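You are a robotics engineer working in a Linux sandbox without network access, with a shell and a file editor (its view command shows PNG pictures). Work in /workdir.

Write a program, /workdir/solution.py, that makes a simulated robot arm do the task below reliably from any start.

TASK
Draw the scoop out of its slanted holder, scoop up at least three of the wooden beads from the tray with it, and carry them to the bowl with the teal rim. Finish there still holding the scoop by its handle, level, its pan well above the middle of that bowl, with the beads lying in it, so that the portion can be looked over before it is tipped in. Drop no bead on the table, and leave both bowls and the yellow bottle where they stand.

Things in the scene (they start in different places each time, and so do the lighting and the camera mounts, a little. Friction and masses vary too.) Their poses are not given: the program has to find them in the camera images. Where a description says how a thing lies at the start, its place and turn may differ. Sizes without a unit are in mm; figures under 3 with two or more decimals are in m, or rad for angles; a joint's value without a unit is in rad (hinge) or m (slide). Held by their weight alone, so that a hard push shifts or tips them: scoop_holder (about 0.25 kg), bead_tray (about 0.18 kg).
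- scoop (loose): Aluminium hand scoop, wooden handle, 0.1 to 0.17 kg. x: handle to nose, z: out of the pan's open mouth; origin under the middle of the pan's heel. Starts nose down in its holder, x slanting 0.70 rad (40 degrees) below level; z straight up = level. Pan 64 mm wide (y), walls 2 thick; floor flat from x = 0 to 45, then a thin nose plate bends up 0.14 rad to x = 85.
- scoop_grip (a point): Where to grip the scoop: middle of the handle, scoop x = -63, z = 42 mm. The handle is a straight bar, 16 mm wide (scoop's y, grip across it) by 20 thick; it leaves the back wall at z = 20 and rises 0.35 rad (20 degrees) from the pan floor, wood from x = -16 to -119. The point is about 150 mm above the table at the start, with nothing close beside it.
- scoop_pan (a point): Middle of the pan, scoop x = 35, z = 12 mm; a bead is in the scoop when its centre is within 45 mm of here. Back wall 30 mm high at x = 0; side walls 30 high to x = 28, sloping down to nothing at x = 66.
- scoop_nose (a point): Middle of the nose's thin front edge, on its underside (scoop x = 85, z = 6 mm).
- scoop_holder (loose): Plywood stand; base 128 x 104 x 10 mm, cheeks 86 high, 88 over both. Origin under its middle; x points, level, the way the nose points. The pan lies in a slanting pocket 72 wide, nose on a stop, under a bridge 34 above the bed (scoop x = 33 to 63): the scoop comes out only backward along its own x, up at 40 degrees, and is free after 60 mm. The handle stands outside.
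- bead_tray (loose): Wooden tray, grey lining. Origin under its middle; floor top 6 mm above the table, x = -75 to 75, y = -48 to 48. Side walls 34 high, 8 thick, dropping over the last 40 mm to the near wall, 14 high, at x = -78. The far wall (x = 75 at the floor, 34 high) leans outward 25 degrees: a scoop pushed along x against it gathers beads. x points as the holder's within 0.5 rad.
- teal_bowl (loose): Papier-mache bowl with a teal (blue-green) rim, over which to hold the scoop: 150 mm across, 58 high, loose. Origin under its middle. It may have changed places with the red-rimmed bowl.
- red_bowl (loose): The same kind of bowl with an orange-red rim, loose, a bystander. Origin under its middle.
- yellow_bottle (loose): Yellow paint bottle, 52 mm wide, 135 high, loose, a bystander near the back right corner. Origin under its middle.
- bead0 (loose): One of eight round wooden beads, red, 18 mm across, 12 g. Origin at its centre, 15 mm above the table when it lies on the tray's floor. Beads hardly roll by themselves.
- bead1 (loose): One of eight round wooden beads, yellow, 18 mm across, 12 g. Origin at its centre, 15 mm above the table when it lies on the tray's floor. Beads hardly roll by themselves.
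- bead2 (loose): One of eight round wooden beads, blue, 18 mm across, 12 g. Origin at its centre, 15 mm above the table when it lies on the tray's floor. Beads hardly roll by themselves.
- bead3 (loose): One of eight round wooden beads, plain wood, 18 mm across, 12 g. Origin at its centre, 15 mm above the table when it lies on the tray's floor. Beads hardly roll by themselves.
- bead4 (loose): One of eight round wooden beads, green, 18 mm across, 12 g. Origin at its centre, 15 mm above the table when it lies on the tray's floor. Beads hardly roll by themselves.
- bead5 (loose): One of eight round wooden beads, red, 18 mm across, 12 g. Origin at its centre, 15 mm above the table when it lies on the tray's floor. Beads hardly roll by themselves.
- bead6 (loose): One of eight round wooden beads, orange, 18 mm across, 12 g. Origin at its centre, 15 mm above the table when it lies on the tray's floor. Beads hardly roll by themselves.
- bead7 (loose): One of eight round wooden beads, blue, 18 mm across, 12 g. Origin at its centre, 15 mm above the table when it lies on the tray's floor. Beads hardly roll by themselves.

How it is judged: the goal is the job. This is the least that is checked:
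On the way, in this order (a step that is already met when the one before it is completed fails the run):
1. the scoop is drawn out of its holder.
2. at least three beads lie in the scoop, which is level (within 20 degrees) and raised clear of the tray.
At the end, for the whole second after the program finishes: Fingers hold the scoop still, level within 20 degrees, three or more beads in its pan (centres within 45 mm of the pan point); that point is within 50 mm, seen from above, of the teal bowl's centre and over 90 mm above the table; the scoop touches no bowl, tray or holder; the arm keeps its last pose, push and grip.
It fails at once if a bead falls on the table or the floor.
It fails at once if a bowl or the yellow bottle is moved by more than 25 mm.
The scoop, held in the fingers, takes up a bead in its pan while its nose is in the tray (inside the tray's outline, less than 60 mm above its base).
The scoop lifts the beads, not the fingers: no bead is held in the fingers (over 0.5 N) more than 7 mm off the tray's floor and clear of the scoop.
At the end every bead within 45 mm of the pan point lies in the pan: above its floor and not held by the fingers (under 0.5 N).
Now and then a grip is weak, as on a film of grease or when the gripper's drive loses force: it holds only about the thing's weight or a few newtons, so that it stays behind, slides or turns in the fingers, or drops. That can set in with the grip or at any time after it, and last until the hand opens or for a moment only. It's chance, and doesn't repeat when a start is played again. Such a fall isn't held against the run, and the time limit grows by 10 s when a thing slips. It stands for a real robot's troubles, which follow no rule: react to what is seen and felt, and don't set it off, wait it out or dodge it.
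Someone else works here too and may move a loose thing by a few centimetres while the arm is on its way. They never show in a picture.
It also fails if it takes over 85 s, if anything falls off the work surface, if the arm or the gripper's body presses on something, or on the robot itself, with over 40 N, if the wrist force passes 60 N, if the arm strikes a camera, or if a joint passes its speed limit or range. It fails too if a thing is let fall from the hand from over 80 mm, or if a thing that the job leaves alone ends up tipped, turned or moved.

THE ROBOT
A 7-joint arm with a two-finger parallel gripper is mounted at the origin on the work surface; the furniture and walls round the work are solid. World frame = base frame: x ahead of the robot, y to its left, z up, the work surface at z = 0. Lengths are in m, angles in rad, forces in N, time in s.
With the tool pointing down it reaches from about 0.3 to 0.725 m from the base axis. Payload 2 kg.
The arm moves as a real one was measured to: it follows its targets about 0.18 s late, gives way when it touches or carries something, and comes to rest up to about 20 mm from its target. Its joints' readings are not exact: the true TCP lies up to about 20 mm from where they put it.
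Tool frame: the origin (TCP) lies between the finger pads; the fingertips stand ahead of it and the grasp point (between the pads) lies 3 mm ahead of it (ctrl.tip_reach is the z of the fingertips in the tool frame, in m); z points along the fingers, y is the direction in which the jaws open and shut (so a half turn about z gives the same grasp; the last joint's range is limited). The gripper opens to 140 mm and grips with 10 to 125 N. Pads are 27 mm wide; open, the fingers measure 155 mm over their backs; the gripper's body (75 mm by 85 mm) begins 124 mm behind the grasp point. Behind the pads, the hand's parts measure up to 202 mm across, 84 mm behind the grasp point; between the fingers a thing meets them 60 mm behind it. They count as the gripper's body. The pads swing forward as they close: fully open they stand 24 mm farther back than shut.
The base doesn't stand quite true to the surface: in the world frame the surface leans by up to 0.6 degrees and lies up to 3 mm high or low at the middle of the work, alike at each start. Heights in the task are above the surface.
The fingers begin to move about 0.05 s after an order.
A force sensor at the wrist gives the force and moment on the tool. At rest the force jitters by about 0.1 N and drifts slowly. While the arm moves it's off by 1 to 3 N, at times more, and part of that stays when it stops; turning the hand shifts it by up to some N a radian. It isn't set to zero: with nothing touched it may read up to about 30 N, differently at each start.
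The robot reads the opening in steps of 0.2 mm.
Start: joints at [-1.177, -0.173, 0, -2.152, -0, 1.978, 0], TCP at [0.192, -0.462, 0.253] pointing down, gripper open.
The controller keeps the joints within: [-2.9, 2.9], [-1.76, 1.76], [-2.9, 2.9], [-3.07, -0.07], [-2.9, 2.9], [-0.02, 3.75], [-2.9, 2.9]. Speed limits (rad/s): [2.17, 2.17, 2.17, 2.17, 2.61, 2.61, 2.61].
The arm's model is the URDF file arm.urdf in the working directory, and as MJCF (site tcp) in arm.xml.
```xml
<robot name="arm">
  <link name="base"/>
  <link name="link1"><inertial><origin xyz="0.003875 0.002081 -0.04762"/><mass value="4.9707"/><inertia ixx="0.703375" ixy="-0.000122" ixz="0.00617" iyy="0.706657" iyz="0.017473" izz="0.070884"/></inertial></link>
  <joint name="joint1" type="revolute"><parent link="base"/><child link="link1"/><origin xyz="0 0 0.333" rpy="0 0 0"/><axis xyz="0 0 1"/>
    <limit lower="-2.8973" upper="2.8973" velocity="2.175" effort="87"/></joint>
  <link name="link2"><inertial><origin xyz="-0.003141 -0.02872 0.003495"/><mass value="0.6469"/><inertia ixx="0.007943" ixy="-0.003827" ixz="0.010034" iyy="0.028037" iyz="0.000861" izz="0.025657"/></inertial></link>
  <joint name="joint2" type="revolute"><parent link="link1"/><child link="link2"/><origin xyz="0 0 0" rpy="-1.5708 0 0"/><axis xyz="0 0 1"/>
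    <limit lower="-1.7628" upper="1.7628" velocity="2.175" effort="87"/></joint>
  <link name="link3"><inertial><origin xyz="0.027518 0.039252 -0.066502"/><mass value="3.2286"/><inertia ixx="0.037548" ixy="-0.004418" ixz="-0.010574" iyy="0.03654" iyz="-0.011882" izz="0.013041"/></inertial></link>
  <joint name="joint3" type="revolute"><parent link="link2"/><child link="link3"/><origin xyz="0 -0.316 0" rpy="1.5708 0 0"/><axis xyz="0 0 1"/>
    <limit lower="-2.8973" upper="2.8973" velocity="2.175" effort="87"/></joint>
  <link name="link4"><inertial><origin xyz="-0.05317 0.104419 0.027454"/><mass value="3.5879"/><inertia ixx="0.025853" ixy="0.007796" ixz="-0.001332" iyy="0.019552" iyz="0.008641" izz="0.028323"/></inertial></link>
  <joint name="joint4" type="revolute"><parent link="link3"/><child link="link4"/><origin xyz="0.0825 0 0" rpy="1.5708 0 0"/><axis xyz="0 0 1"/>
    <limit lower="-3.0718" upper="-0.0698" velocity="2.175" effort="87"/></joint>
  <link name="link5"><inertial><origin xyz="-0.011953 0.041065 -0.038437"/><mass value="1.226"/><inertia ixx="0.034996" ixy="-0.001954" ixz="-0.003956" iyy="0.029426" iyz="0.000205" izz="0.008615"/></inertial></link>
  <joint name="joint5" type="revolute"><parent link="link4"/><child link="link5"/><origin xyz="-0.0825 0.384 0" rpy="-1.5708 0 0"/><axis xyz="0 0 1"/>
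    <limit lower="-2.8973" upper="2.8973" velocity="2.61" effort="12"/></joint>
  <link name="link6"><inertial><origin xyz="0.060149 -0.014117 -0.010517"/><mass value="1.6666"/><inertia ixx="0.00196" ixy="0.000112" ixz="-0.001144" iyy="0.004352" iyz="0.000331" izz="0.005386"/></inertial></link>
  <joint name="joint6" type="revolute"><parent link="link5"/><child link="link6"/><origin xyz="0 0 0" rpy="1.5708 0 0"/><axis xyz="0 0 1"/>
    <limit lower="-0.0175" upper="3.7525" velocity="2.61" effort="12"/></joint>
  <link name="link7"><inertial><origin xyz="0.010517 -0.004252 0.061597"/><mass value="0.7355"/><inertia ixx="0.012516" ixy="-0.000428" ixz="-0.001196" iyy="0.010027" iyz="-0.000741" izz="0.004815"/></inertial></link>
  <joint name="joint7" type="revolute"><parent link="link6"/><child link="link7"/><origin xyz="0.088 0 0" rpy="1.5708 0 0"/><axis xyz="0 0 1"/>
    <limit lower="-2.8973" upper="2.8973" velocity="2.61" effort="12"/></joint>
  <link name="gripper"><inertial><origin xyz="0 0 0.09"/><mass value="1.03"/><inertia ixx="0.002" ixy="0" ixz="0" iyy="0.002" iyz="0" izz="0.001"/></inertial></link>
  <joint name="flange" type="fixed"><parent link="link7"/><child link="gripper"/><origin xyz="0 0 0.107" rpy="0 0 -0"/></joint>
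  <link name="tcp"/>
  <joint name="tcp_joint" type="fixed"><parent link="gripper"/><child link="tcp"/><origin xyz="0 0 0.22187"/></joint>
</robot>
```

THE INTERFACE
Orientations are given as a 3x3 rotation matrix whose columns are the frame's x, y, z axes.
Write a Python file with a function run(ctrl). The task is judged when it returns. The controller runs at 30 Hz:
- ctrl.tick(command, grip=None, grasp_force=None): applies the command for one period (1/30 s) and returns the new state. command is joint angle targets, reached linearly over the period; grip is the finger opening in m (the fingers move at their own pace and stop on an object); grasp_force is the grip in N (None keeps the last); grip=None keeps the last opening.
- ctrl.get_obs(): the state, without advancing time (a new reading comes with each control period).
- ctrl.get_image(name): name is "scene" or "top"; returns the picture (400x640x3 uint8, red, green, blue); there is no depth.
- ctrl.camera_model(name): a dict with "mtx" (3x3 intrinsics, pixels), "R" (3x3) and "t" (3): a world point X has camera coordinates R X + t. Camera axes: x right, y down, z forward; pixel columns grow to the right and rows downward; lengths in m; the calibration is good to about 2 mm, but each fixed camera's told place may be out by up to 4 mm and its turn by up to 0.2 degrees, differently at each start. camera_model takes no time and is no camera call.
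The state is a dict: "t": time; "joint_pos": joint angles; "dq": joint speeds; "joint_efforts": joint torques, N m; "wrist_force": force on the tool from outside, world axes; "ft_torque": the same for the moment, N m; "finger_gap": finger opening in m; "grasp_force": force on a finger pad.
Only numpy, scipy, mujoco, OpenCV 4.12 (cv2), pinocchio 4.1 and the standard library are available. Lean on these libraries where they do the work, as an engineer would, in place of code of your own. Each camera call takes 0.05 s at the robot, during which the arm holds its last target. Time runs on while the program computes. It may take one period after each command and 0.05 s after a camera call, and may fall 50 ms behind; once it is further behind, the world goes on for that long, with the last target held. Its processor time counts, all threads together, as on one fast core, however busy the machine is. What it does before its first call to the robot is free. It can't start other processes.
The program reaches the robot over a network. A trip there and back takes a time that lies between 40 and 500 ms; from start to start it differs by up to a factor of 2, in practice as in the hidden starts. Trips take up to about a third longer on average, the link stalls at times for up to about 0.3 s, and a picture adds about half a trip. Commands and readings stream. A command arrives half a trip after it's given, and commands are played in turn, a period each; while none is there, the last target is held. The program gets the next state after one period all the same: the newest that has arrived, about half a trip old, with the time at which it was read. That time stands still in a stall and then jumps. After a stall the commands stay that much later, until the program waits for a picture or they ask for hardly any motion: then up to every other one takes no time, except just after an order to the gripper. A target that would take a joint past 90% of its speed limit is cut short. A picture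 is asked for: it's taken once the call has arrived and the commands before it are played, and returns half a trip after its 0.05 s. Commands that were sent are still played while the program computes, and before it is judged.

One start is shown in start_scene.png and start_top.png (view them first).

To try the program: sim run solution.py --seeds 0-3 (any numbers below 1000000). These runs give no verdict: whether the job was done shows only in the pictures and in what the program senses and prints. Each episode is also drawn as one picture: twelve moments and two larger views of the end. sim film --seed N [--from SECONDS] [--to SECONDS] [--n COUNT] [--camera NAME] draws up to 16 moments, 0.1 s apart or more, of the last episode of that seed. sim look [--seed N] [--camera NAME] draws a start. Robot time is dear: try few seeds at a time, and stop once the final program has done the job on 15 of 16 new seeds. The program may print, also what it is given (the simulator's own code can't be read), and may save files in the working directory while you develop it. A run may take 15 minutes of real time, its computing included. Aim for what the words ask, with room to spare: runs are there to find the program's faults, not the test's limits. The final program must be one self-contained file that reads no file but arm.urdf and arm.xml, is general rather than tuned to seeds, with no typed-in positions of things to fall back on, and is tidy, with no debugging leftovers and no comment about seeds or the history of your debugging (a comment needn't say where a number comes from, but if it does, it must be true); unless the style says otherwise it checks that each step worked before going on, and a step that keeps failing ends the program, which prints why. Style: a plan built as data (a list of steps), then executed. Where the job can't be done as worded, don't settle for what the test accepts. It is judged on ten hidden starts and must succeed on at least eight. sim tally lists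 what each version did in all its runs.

View /workdir/start_scene.png

View /workdir/start_top.png

```bash
cd /workdir; ls -la; cat arm.xml; sim --help; nproc; python -V
```

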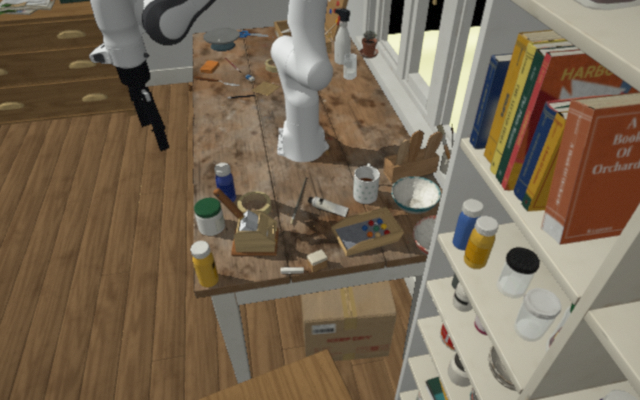

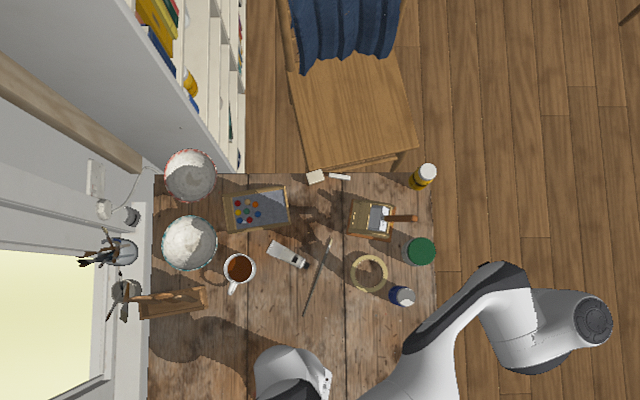

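```text
total 760
drwxr-xr-x  3 agent agent   4096 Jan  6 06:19 .
drwxr-xr-x 23 root  root    4096 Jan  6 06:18 ..
-rw-r--r--  1 agent agent   3564 Jan  1  1970 arm.urdf
-rw-r--r--  1 agent agent   2537 Jan  1  1970 arm.xml
drwxr-xr-x  2 agent agent   4096 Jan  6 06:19 pics
-rw-r--r--  1 agent agent 363718 Jan  1  1970 start_scene.png
-rw-r--r--  1 agent agent 390896 Jan  1  1970 start_top.png
<mujoco model="arm">
  <compiler angle="radian" eulerseq="XYZ"/>
  <worldbody>
    <body name="link1" pos="0 0 0.333" euler="0 0 0">
      <joint name="joint1" axis="0 0 1" range="-2.8973 2.8973" armature="0.187"/>
      <inertial pos="0.003875 0.002081 -0.04762" mass="4.9707" fullinertia="0.703375 0.706657 0.070884 -0.000122 0.00617 0.017473"/>
      <body name="link2" pos="0 0 0" euler="-1.5708 0 0">
        <joint name="joint2" axis="0 0 1" range="-1.7628 1.7628" armature="0.0886"/>
        <inertial pos="-0.003141 -0.02872 0.003495" mass="0.6469" fullinertia="0.007943 0.028037 0.025657 -0.003827 0.010034 0.000861"/>
        <body name="link3" pos="0 -0.316 0" euler="1.5708 0 0">
          <joint name="joint3" axis="0 0 1" range="-2.8973 2.8973" armature="0.0942"/>
          <inertial pos="0.027518 0.039252 -0.066502" mass="3.2286" fullinertia="0.037548 0.03654 0.013041 -0.004418 -0.010574 -0.011882"/>
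          <body name="link4" pos="0.0825 0 0" euler="1.5708 0 0">
            <joint name="joint4" axis="0 0 1" range="-3.0718 -0.0698" armature="0.119"/>
            <inertial pos="-0.05317 0.104419 0.027454" mass="3.5879" fullinertia="0.025853 0.019552 0.028323 0.007796 -0.001332 0.008641"/>
            <body name="link5" pos="-0.0825 0.384 0" euler="-1.5708 0 0">
              <joint name="joint5" axis="0 0 1" range="-2.8973 2.8973" armature="0.0706"/>
              <inertial pos="-0.011953 0.041065 -0.038437" mass="1.226" fullinertia="0.034996 0.029426 0.008615 -0.001954 -0.003956 0.000205"/>
              <body name="link6" pos="0 0 0" euler="1.5708 0 0">
                <joint name="joint6" axis="0 0 1" range="-0.0175 3.7525" armature="0.0382"/>
                <inertial pos="0.060149 -0.014117 -0.010517" mass="1.6666" fullinertia="0.00196 0.004352 0.005386 0.000112 -0.001144 0.000331"/>
                <body name="link7" pos="0.088 0 0" euler="1.5708 0 0">
                  <joint name="joint7" axis="0 0 1" range="-2.8973 2.8973" armature="0.0348"/>
                  <inertial pos="0.010517 -0.004252 0.061597" mass="0.7355" fullinertia="0.012516 0.010027 0.004815 -0.000428 -0.001196 -0.000741"/>
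                  <body name="gripper" pos="0 0 0.107" euler="0 0 -0">
                    <inertial pos="0 0 0.090" mass="1.03" diaginertia="0.002 0.002 0.001"/>
                    <site name="tcp" pos="0 0 0.22187"/>
                  </body>
                </body>
              </body>
            </body>
          </body>
        </body>
      </body>
    </body>
  </worldbody>
</mujoco>usage: sim [-h] {run,look,film,tally} ...

positional arguments:
  {run,look,film,tally}

options:
  -h, --help            show this help message and exit
4
Python 3.13.15
```

```bash
cd /workdir; sim run --help; sim look --help; sim film --help; sim tally; ls pics; python -c "
import cv2
for n in ['scene','top']:
    im=cv2.imread(f'start_{n}.png'); print(im.shape)
im=cv2.imread('start_top.png')[140:340,140:460]; cv2.imwrite('/tmp/a.png',cv2.resize(im,None,fx=4,fy=4,interpolation=cv2.INTER_CUBIC))
im=cv2.imread('start_scene.png')[120:310,170:470]; cv2.imwrite('/tmp/b.png',cv2.resize(im,None,fx=4,fy=4,interpolation=cv2.INTER_CUBIC))
"; pip list 2>/dev/null
```

View /tmp/a.png

View /tmp/b.png

```text
usage: sim run [-h] [--seeds SEEDS] [--film] program

positional arguments:
  program

options:
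  -h, --help     show this help message and exit
  --seeds SEEDS
  --film
usage: sim look [-h] [--seed SEED] [--camera CAMERA]

options:
  -h, --help       show this help message and exit
  --seed SEED
  --camera CAMERA
usage: sim film [-h] [--seed SEED] [--from START] [--to STOP] [--n N]
                [--camera CAMERA]

options:
  -h, --help       show this help message and exit
  --seed SEED
  --from START
  --to STOP
  --n N
  --camera CAMERA
no runs yet
(400, 640, 3)
(400, 640, 3)
```

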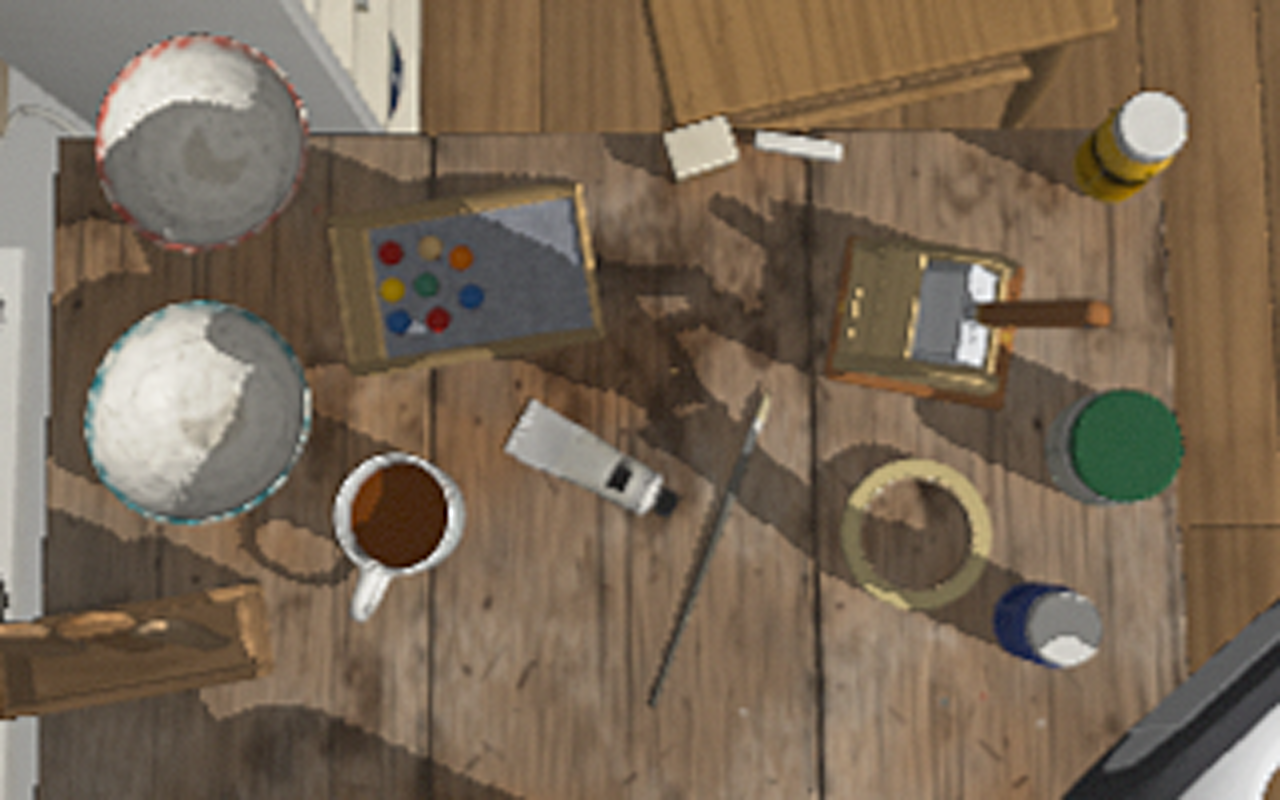

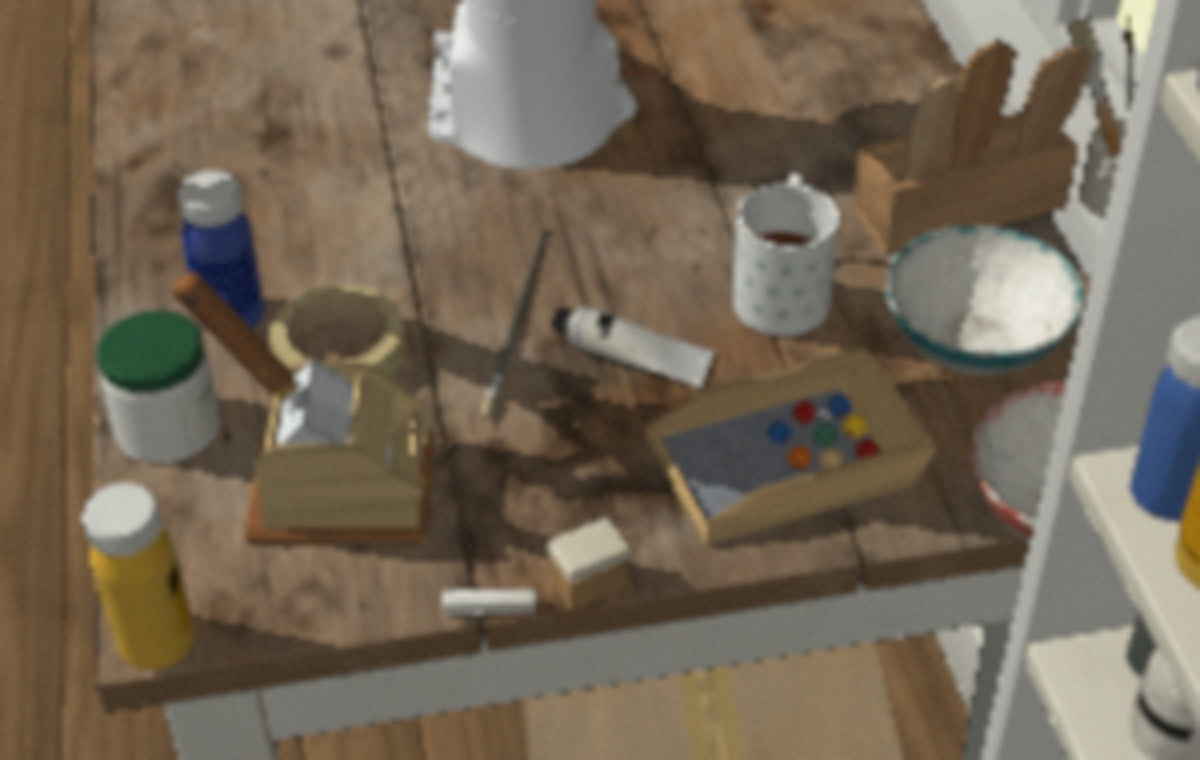

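```bash
cd /workdir; time sim look --seed 1; sim look --seed 2 --camera top; ls -la pics; sim look --seed 2 --camera foo
```

```text
picture: /workdir/pics/look_1.png
picture: /workdir/pics/look_2.png
total 764
drwxr-xr-x 2 agent agent   4096 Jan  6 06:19 .
drwxr-xr-x 3 agent agent   4096 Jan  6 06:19 ..
-rw-r--r-- 1 agent agent 370255 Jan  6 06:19 look_1.png
-rw-r--r-- 1 agent agent 397681 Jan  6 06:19 look_2.png

real	0m10.207s
user	0m0.051s
sys	0m0.004s
refused: cameras: scene, top
```

```bash
cd /workdir; mkdir -p data; for s in $(seq 0 15); do for c in top scene; do sim look --seed $s --camera $c >/dev/null; cp pics/look_$s.png data/look_${c}_$s.png; done; done; python -c "
import cv2,numpy as np
print(cv2.imread('data/look_top_0.png').shape)
ims=[cv2.resize(cv2.imread(f'data/look_top_{s}.png')[130:340,130:470],None,fx=1.5,fy=1.5,interpolation=cv2.INTER_CUBIC) for s in range(16)]
cv2.imwrite('/tmp/a.png',np.vstack([np.hstack(ims[i*4:i*4+4]) for i in range(4)]))
ims=[cv2.resize(cv2.imread(f'data/look_scene_{s}.png')[110:320,150:490],None,fx=1.5,fy=1.5,interpolation=cv2.INTER_CUBIC) for s in range(16)]
cv2.imwrite('/tmp/b.png',np.vstack([np.hstack(ims[i*4:i*4+4]) for i in range(4)]))
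"
```

View /tmp/a.png

View /tmp/b.png

```text
cp: cannot stat 'pics/look_0.png': No such file or directory
cp: cannot stat 'pics/look_0.png': No such file or directory
cp: cannot stat 'pics/look_3.png': No such file or directory
cp: cannot stat 'pics/look_3.png': No such file or directory
[ WARN:0@0.023] global loadsave.cpp:275 findDecoder imread_('data/look_top_0.png'): can't open/read file: check file path/integrity
Traceback (most recent call last):
  File "<string>", line 3, in <module>
    print(cv2.imread('data/look_top_0.png').shape)
          ^^^^^^^^^^^^^^^^^^^^^^^^^^^^^^^^^^^^^^^
AttributeError: 'NoneType' object has no attribute 'shape'
```

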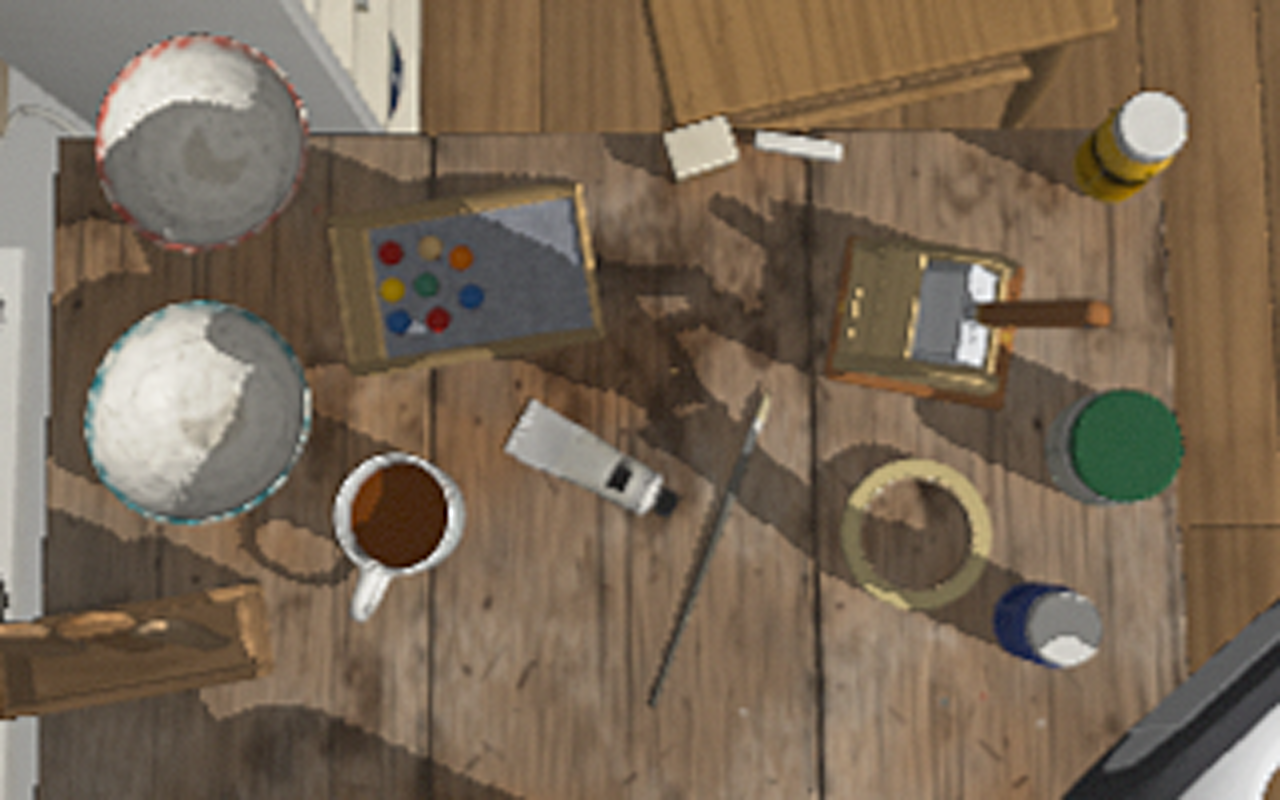

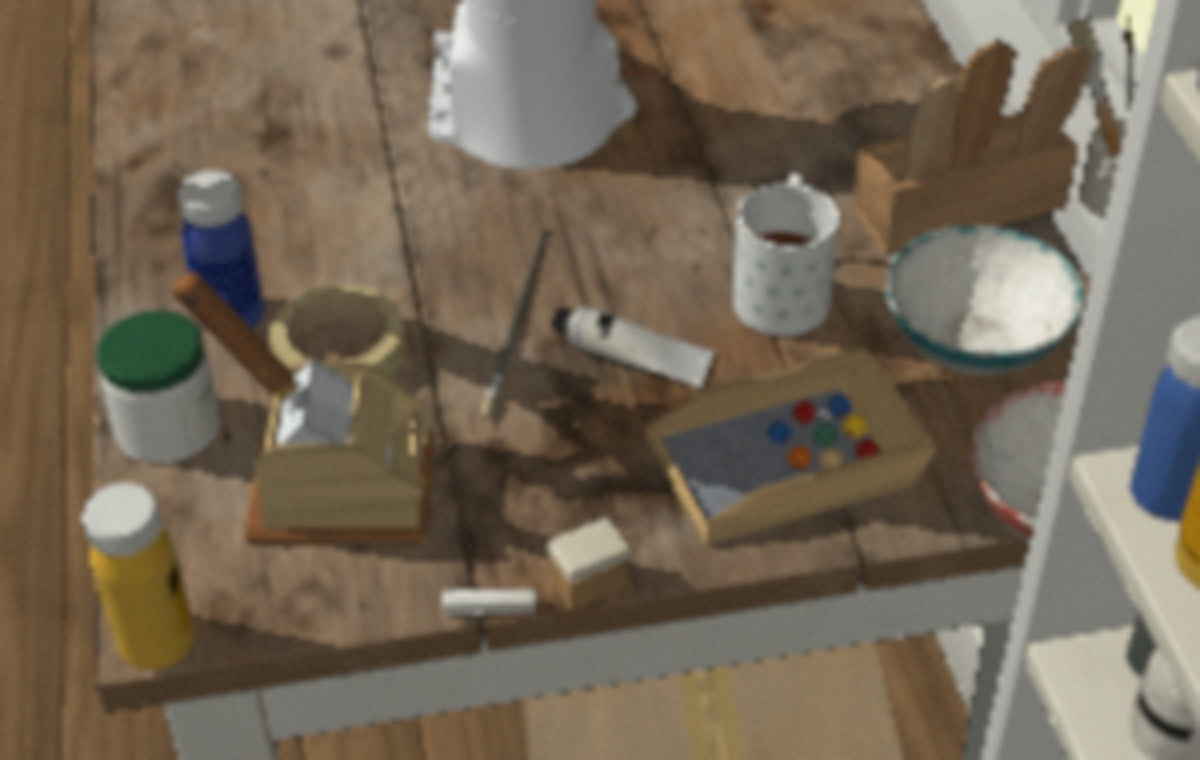

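```bash
cd /workdir; sim look --seed 0; sim look --seed 3; ls data pics; python -c "
import cv2,numpy as np,glob
S=[s for s in range(16) if s not in (0,3)]+[1,2]
ims=[cv2.resize(cv2.imread(f'data/look_top_{s}.png')[130:340,130:470],None,fx=1.5,fy=1.5,interpolation=cv2.INTER_CUBIC) for s in S]
cv2.imwrite('/tmp/a.png',np.vstack([np.hstack(ims[i*4:i*4+4]) for i in range(4)]))
ims=[cv2.resize(cv2.imread(f'data/look_scene_{s}.png')[110:320,150:490],None,fx=1.5,fy=1.5,interpolation=cv2.INTER_CUBIC) for s in S]
cv2.imwrite('/tmp/b.png',np.vstack([np.hstack(ims[i*4:i*4+4]) for i in range(4)]))
"
```

View /tmp/a.png

View /tmp/b.png

```text
picture: /workdir/pics/look_36.png
picture: /workdir/pics/look_37.png
data:
look_scene_1.png
look_scene_10.png
look_scene_11.png
look_scene_12.png
look_scene_13.png
look_scene_14.png
look_scene_15.png
look_scene_2.png
look_scene_4.png
look_scene_5.png
look_scene_6.png
look_scene_7.png
look_scene_8.png
look_scene_9.png
look_top_1.png
look_top_10.png
look_top_11.png
look_top_12.png
look_top_13.png
look_top_14.png
look_top_15.png
look_top_2.png
look_top_4.png
look_top_5.png
look_top_6.png
look_top_7.png
look_top_8.png
look_top_9.png

pics:
look_1.png
look_10.png
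look_11.png
look_12.png
look_13.png
look_14.png
look_15.png
look_16.png
look_17.png
look_18.png
look_19.png
look_2.png
look_20.png
look_21.png
look_22.png
look_23.png
look_24.png
look_25.png
look_26.png
look_27.png
look_28.png
look_29.png
look_30.png
look_31.png
look_32.png
look_33.png
look_34.png
look_35.png
look_36.png
look_37.png
look_4.png
look_5.png
look_6.png
look_7.png
look_8.png
look_9.png
```

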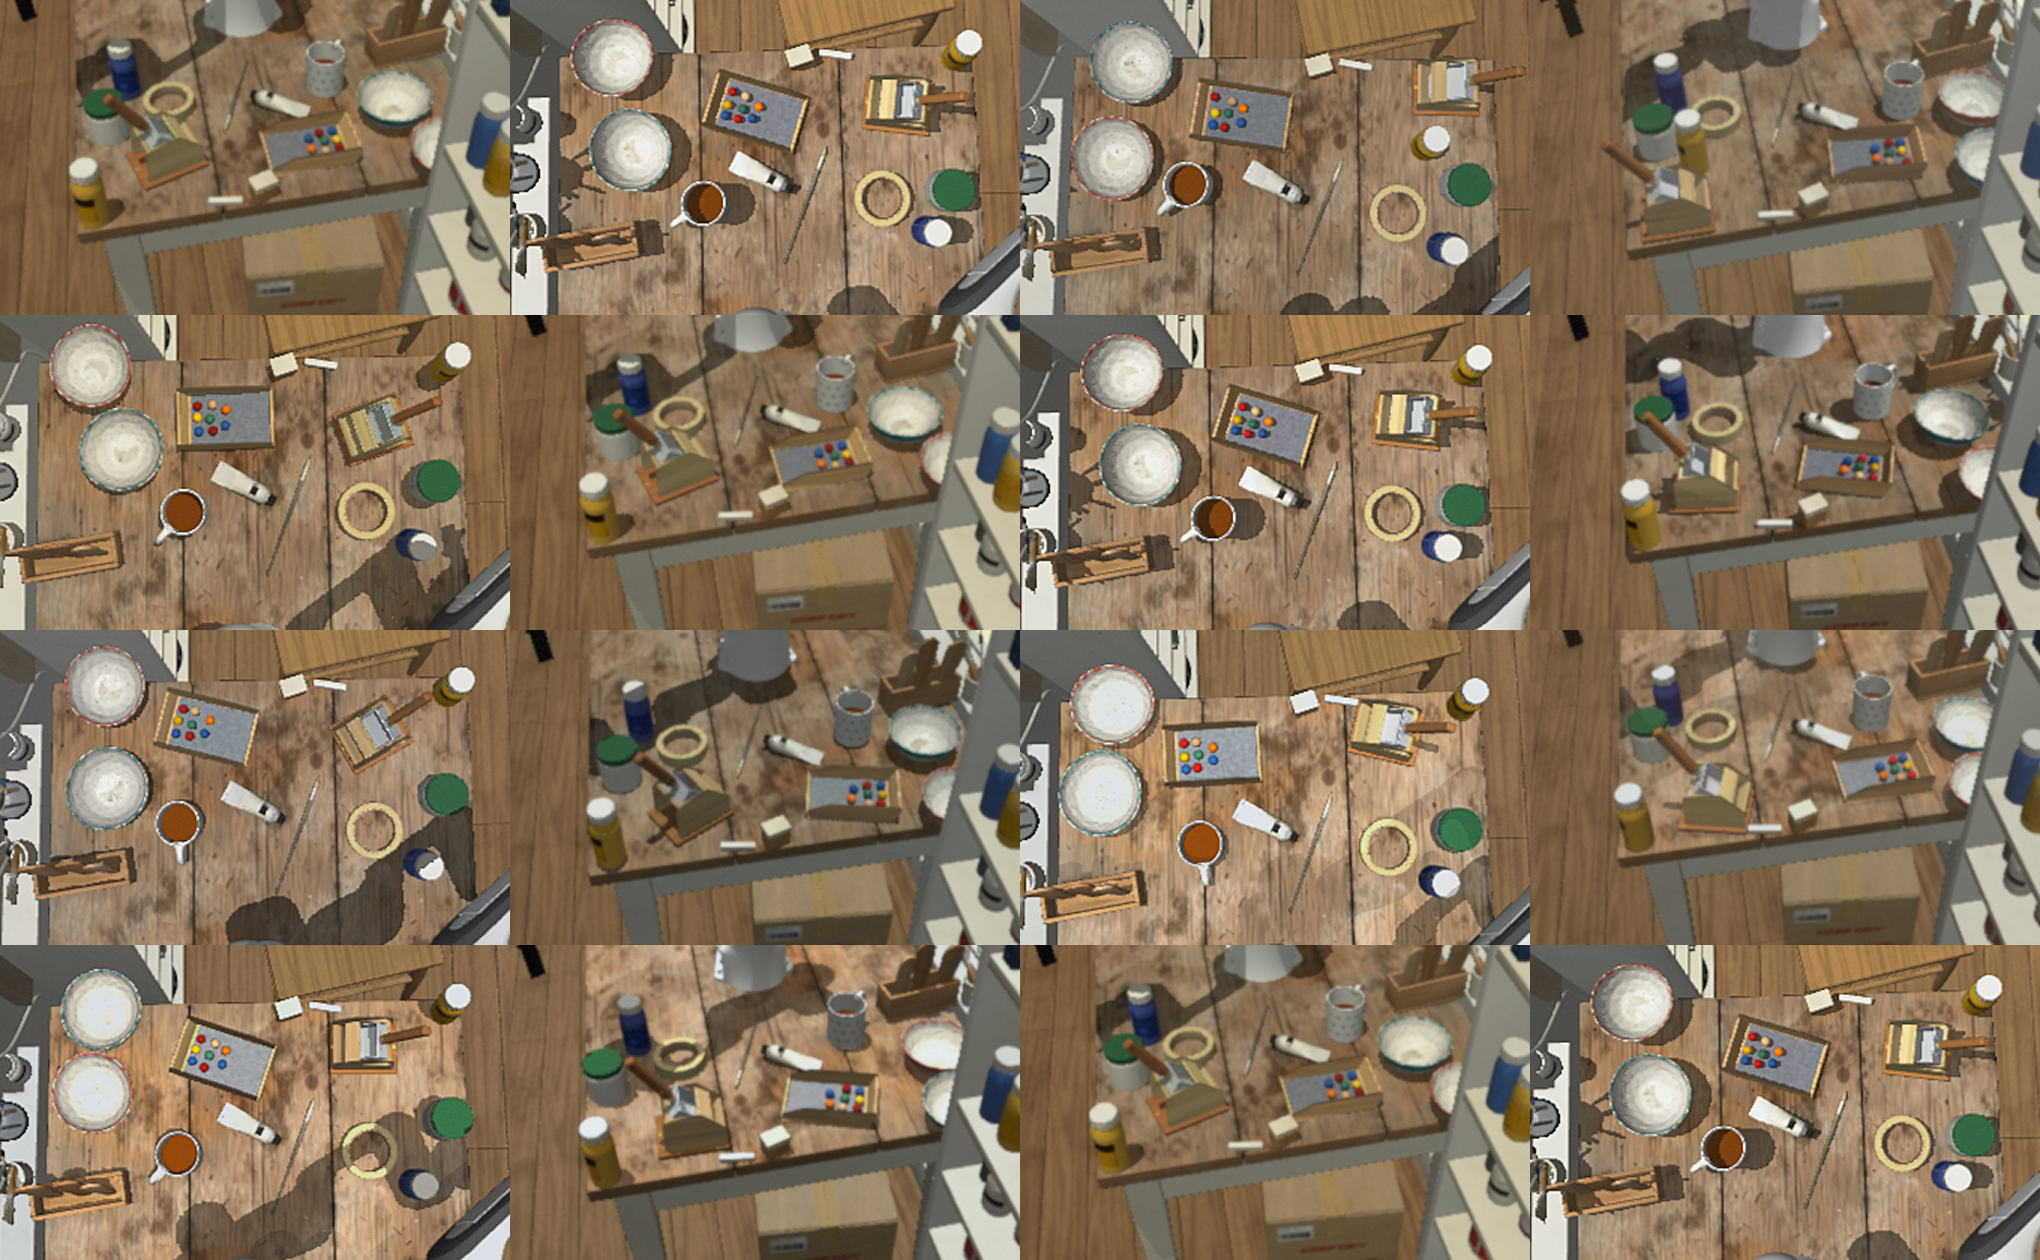

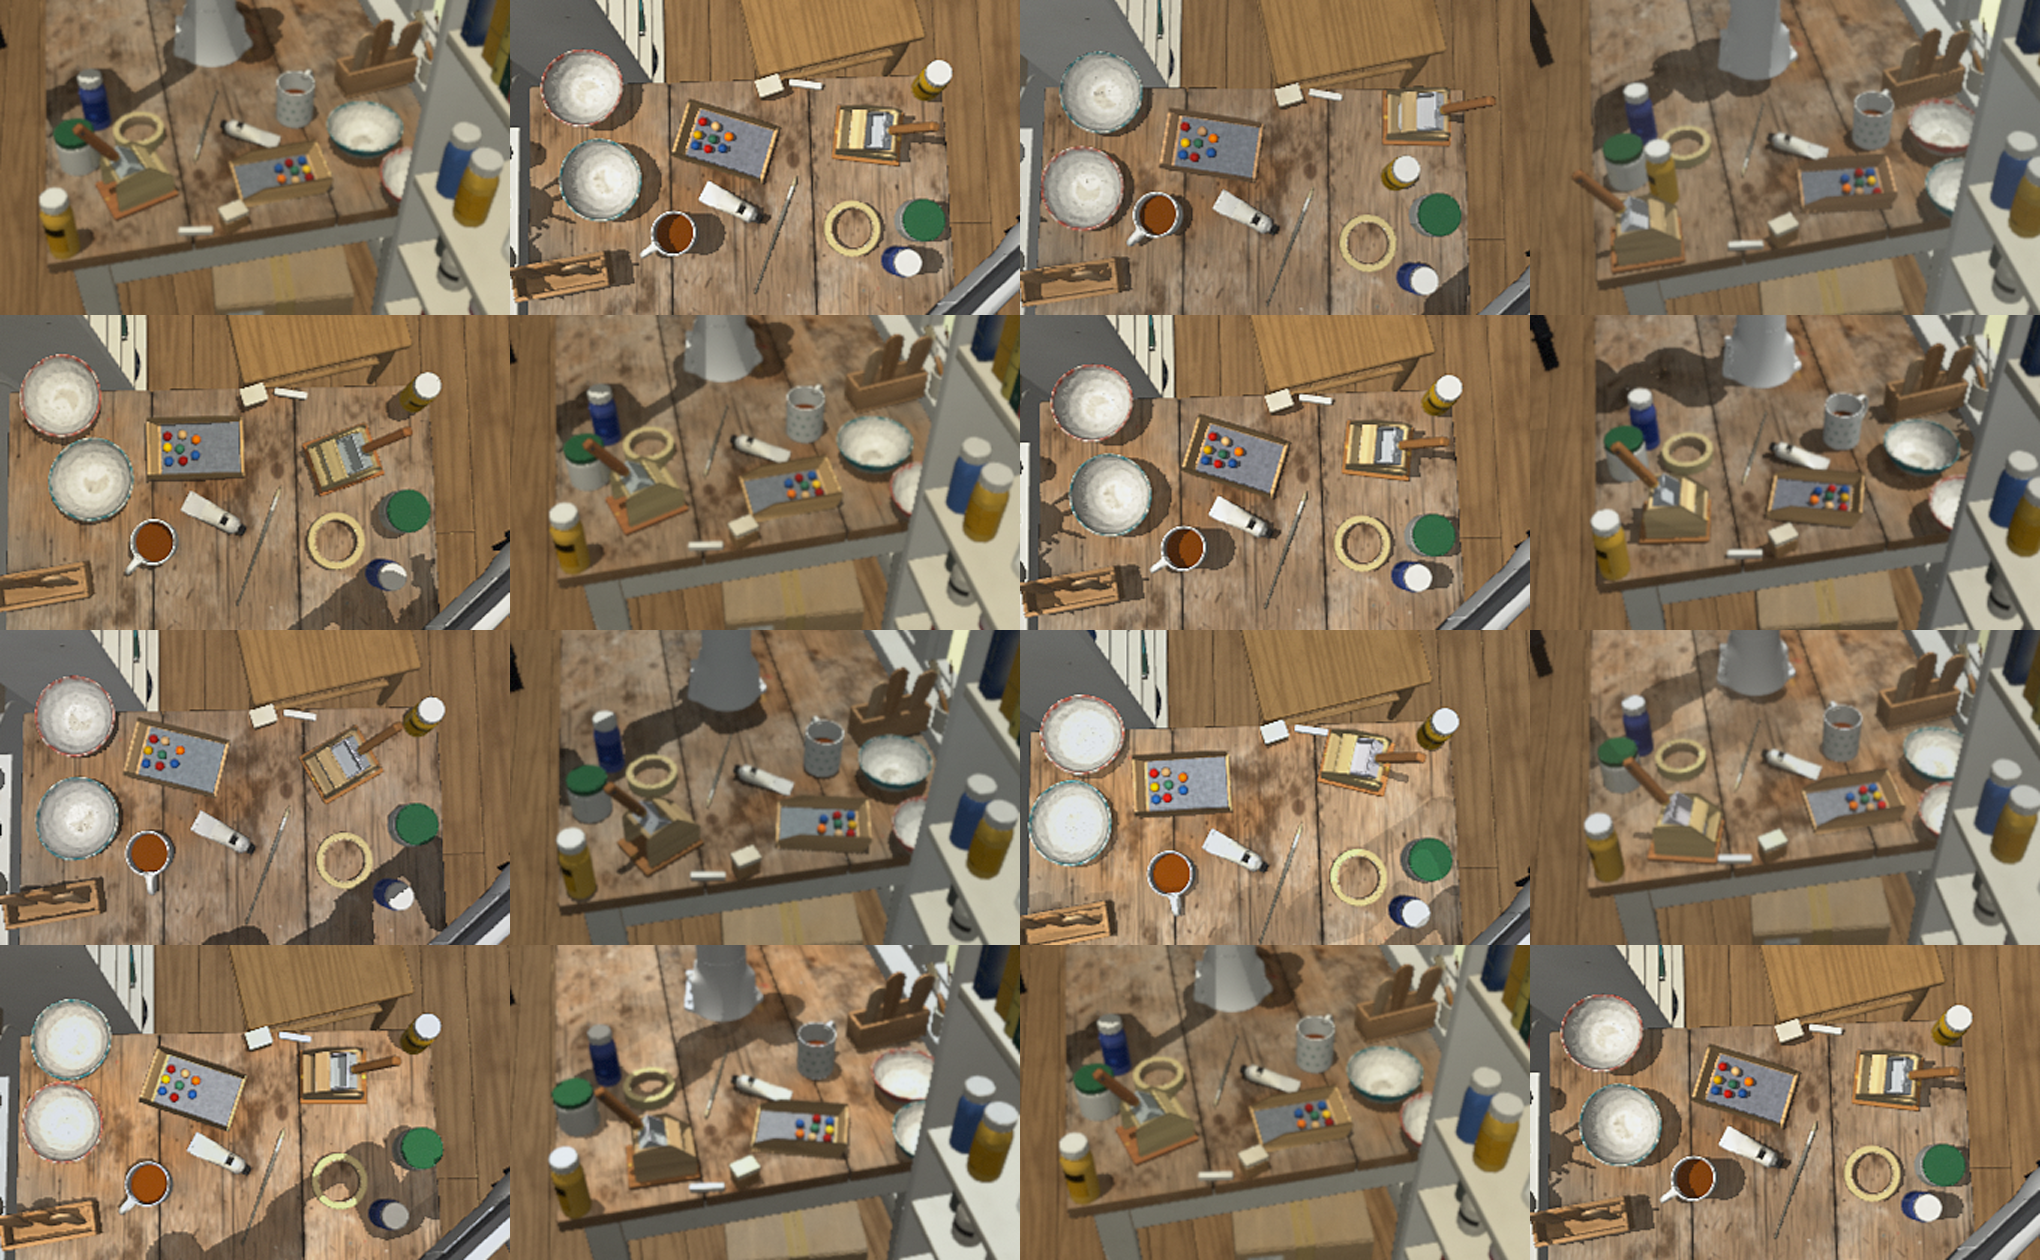

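```bash
cd /workdir; rm data/*; mkdir -p dev; cat > dev/probe0.py <<'E'
import numpy as np, pickle, time, os
def run(ctrl):
    o=ctrl.get_obs(); print(o, ctrl.tip_reach, [a for a in dir(ctrl) if not a.startswith('_')])
    d={'obs':o}
    for c in ('top','scene'):
        d[c]=ctrl.get_image(c); d[c+'_cam']=ctrl.camera_model(c); print(ctrl.get_obs()['t'])
    d['top2']=ctrl.get_image('top')
    n=f'data/start_{time.time():.2f}.pkl'
    pickle.dump(d,open(n,'wb')); print(n, d['top_cam'], d['scene_cam'])
E
time sim run dev/probe0.py --seeds 0-1; ls data
```

```text
seed 0: ran (2.43 s)
  peaks (forces smoothed over 0.04 s; joint_speed as a share of its limit): {'wrist_N': 0.04, 'joint_speed': 0.0}
  printed:
    {'t': 0.0, 'joint_pos': array([-1.17702916e+00, -1.74366761e-01,  5.60222621e-05, -2.15619050e+00,
           -9.19482858e-08,  1.97820010e+00,  5.49890056e-05]), 'dq': array([-0.00258292, -0.00154317, -0.00222097, -0.00058198,  0.00108525,
            0.00418546,  0.00061389]), 'joint_efforts': array([ 1.62519821e-01, -2.58141747e+01, -1.03456462e-02,  2.43312213e+01,
            6.59288934e-01,  2.63585069e+00,  8.84633233e-02]), 'wrist_force': array([  6.18776515,  12.05792645, -20.20755429]), 'ft_torque': array([ 0.35741914, -0.01832604,  0.09602913]), 'grasp_force': 0.0, 'finger_gap': 0.13996799999999998} 0.022 ['IKError', 'camera_model', 'get_image', 'get_obs', 'tick', 'tip_reach']
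    0.2583
    0.6583
    data/start_1799216613.63.pkl {'mtx': array([[506.71060744,   0.        , 310.87046329],
           [  0.        , 506.71060744, 201.79335963],
           [  0.        ,   0.        ,   1.        ]]), 'R': array([[ 0.00408992, -0.9999784 ,  0.00514607],
           [-0.99265329, -0.00468215, -0.12090295],
           [ 0.12092443, -0.00461378, -0.99265099]]), 't': array([-0.00820566,  0.46311966,  1.36697357])} {'mtx': array([[467.47032371,   0.        , 316.06987613],
           [  0.        , 467.47032371, 210.10961339],
           [  0.        ,   0.        ,   1.        ]]), 'R': array([[ 0.20962024,  0.97756291, -0.02073916],
           [ 0.65689481, -0.15650637, -0.73756014],
           [-0.72425725,  0.14098409, -0.6749629 ]]), 't': array([-0.05528716, -0.20201173,  1.65611492])}
seed 1: ran (2.35 s)
  peaks (forces smoothed over 0.04 s; joint_speed as a share of its limit): {'wrist_N': 0.04, 'joint_speed': 0.0}
  printed:
    {'t': 0.0, 'joint_pos': array([-1.17699376e+00, -1.74334317e-01,  6.65154588e-06, -2.15622573e+00,
            9.90857663e-06,  1.97829374e+00, -1.49848980e-05]), 'dq': array([-0.00220839, -0.00059199,  0.00266553,  0.00163373,  0.00140675,
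            0.00224134,  0.00134766]), 'joint_efforts': array([ 1.64037324e-01, -2.58028831e+01, -4.91733357e-03,  2.43446628e+01,
            6.69347401e-01,  2.64018748e+00,  8.82865263e-02]), 'wrist_force': array([  1.84122184, -11.37750058,  -5.20761623]), 'ft_torque': array([ 0.02485233, -0.01047383,  0.01046445]), 'grasp_force': 0.0, 'finger_gap': 0.13996799999999998} 0.022 ['IKError', 'camera_model', 'get_image', 'get_obs', 'tick', 'tip_reach']
    0.25
    0.5833
    data/start_1799216613.33.pkl {'mtx': array([[506.71060744,   0.        , 310.87046329],
           [  0.        , 506.71060744, 201.79335963],
           [  0.        ,   0.        ,   1.        ]]), 'R': array([[-0.01925073, -0.99977303,  0.00912706],
           [-0.99516863,  0.01828144, -0.09646337],
           [ 0.09627462, -0.01093996, -0.99529469]]), 't': array([-0.01834062,  0.43147573,  1.37476793])} {'mtx': array([[467.47032371,   0.        , 316.06987613],
           [  0.        , 467.47032371, 210.10961339],
           [  0.        ,   0.        ,   1.        ]]), 'R': array([[ 0.2051312 ,  0.97873042, -0.00282155],
           [ 0.67651226, -0.1438717 , -0.72224103],
           [-0.7072852 ,  0.14624536, -0.6916357 ]]), 't': array([-0.0869153 , -0.24513433,  1.66186219])}
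2 run
start_1799216613.33.pkl
start_1799216613.63.pkl

real	0m11.360s
user	0m0.034s
sys	0m0.013s
```

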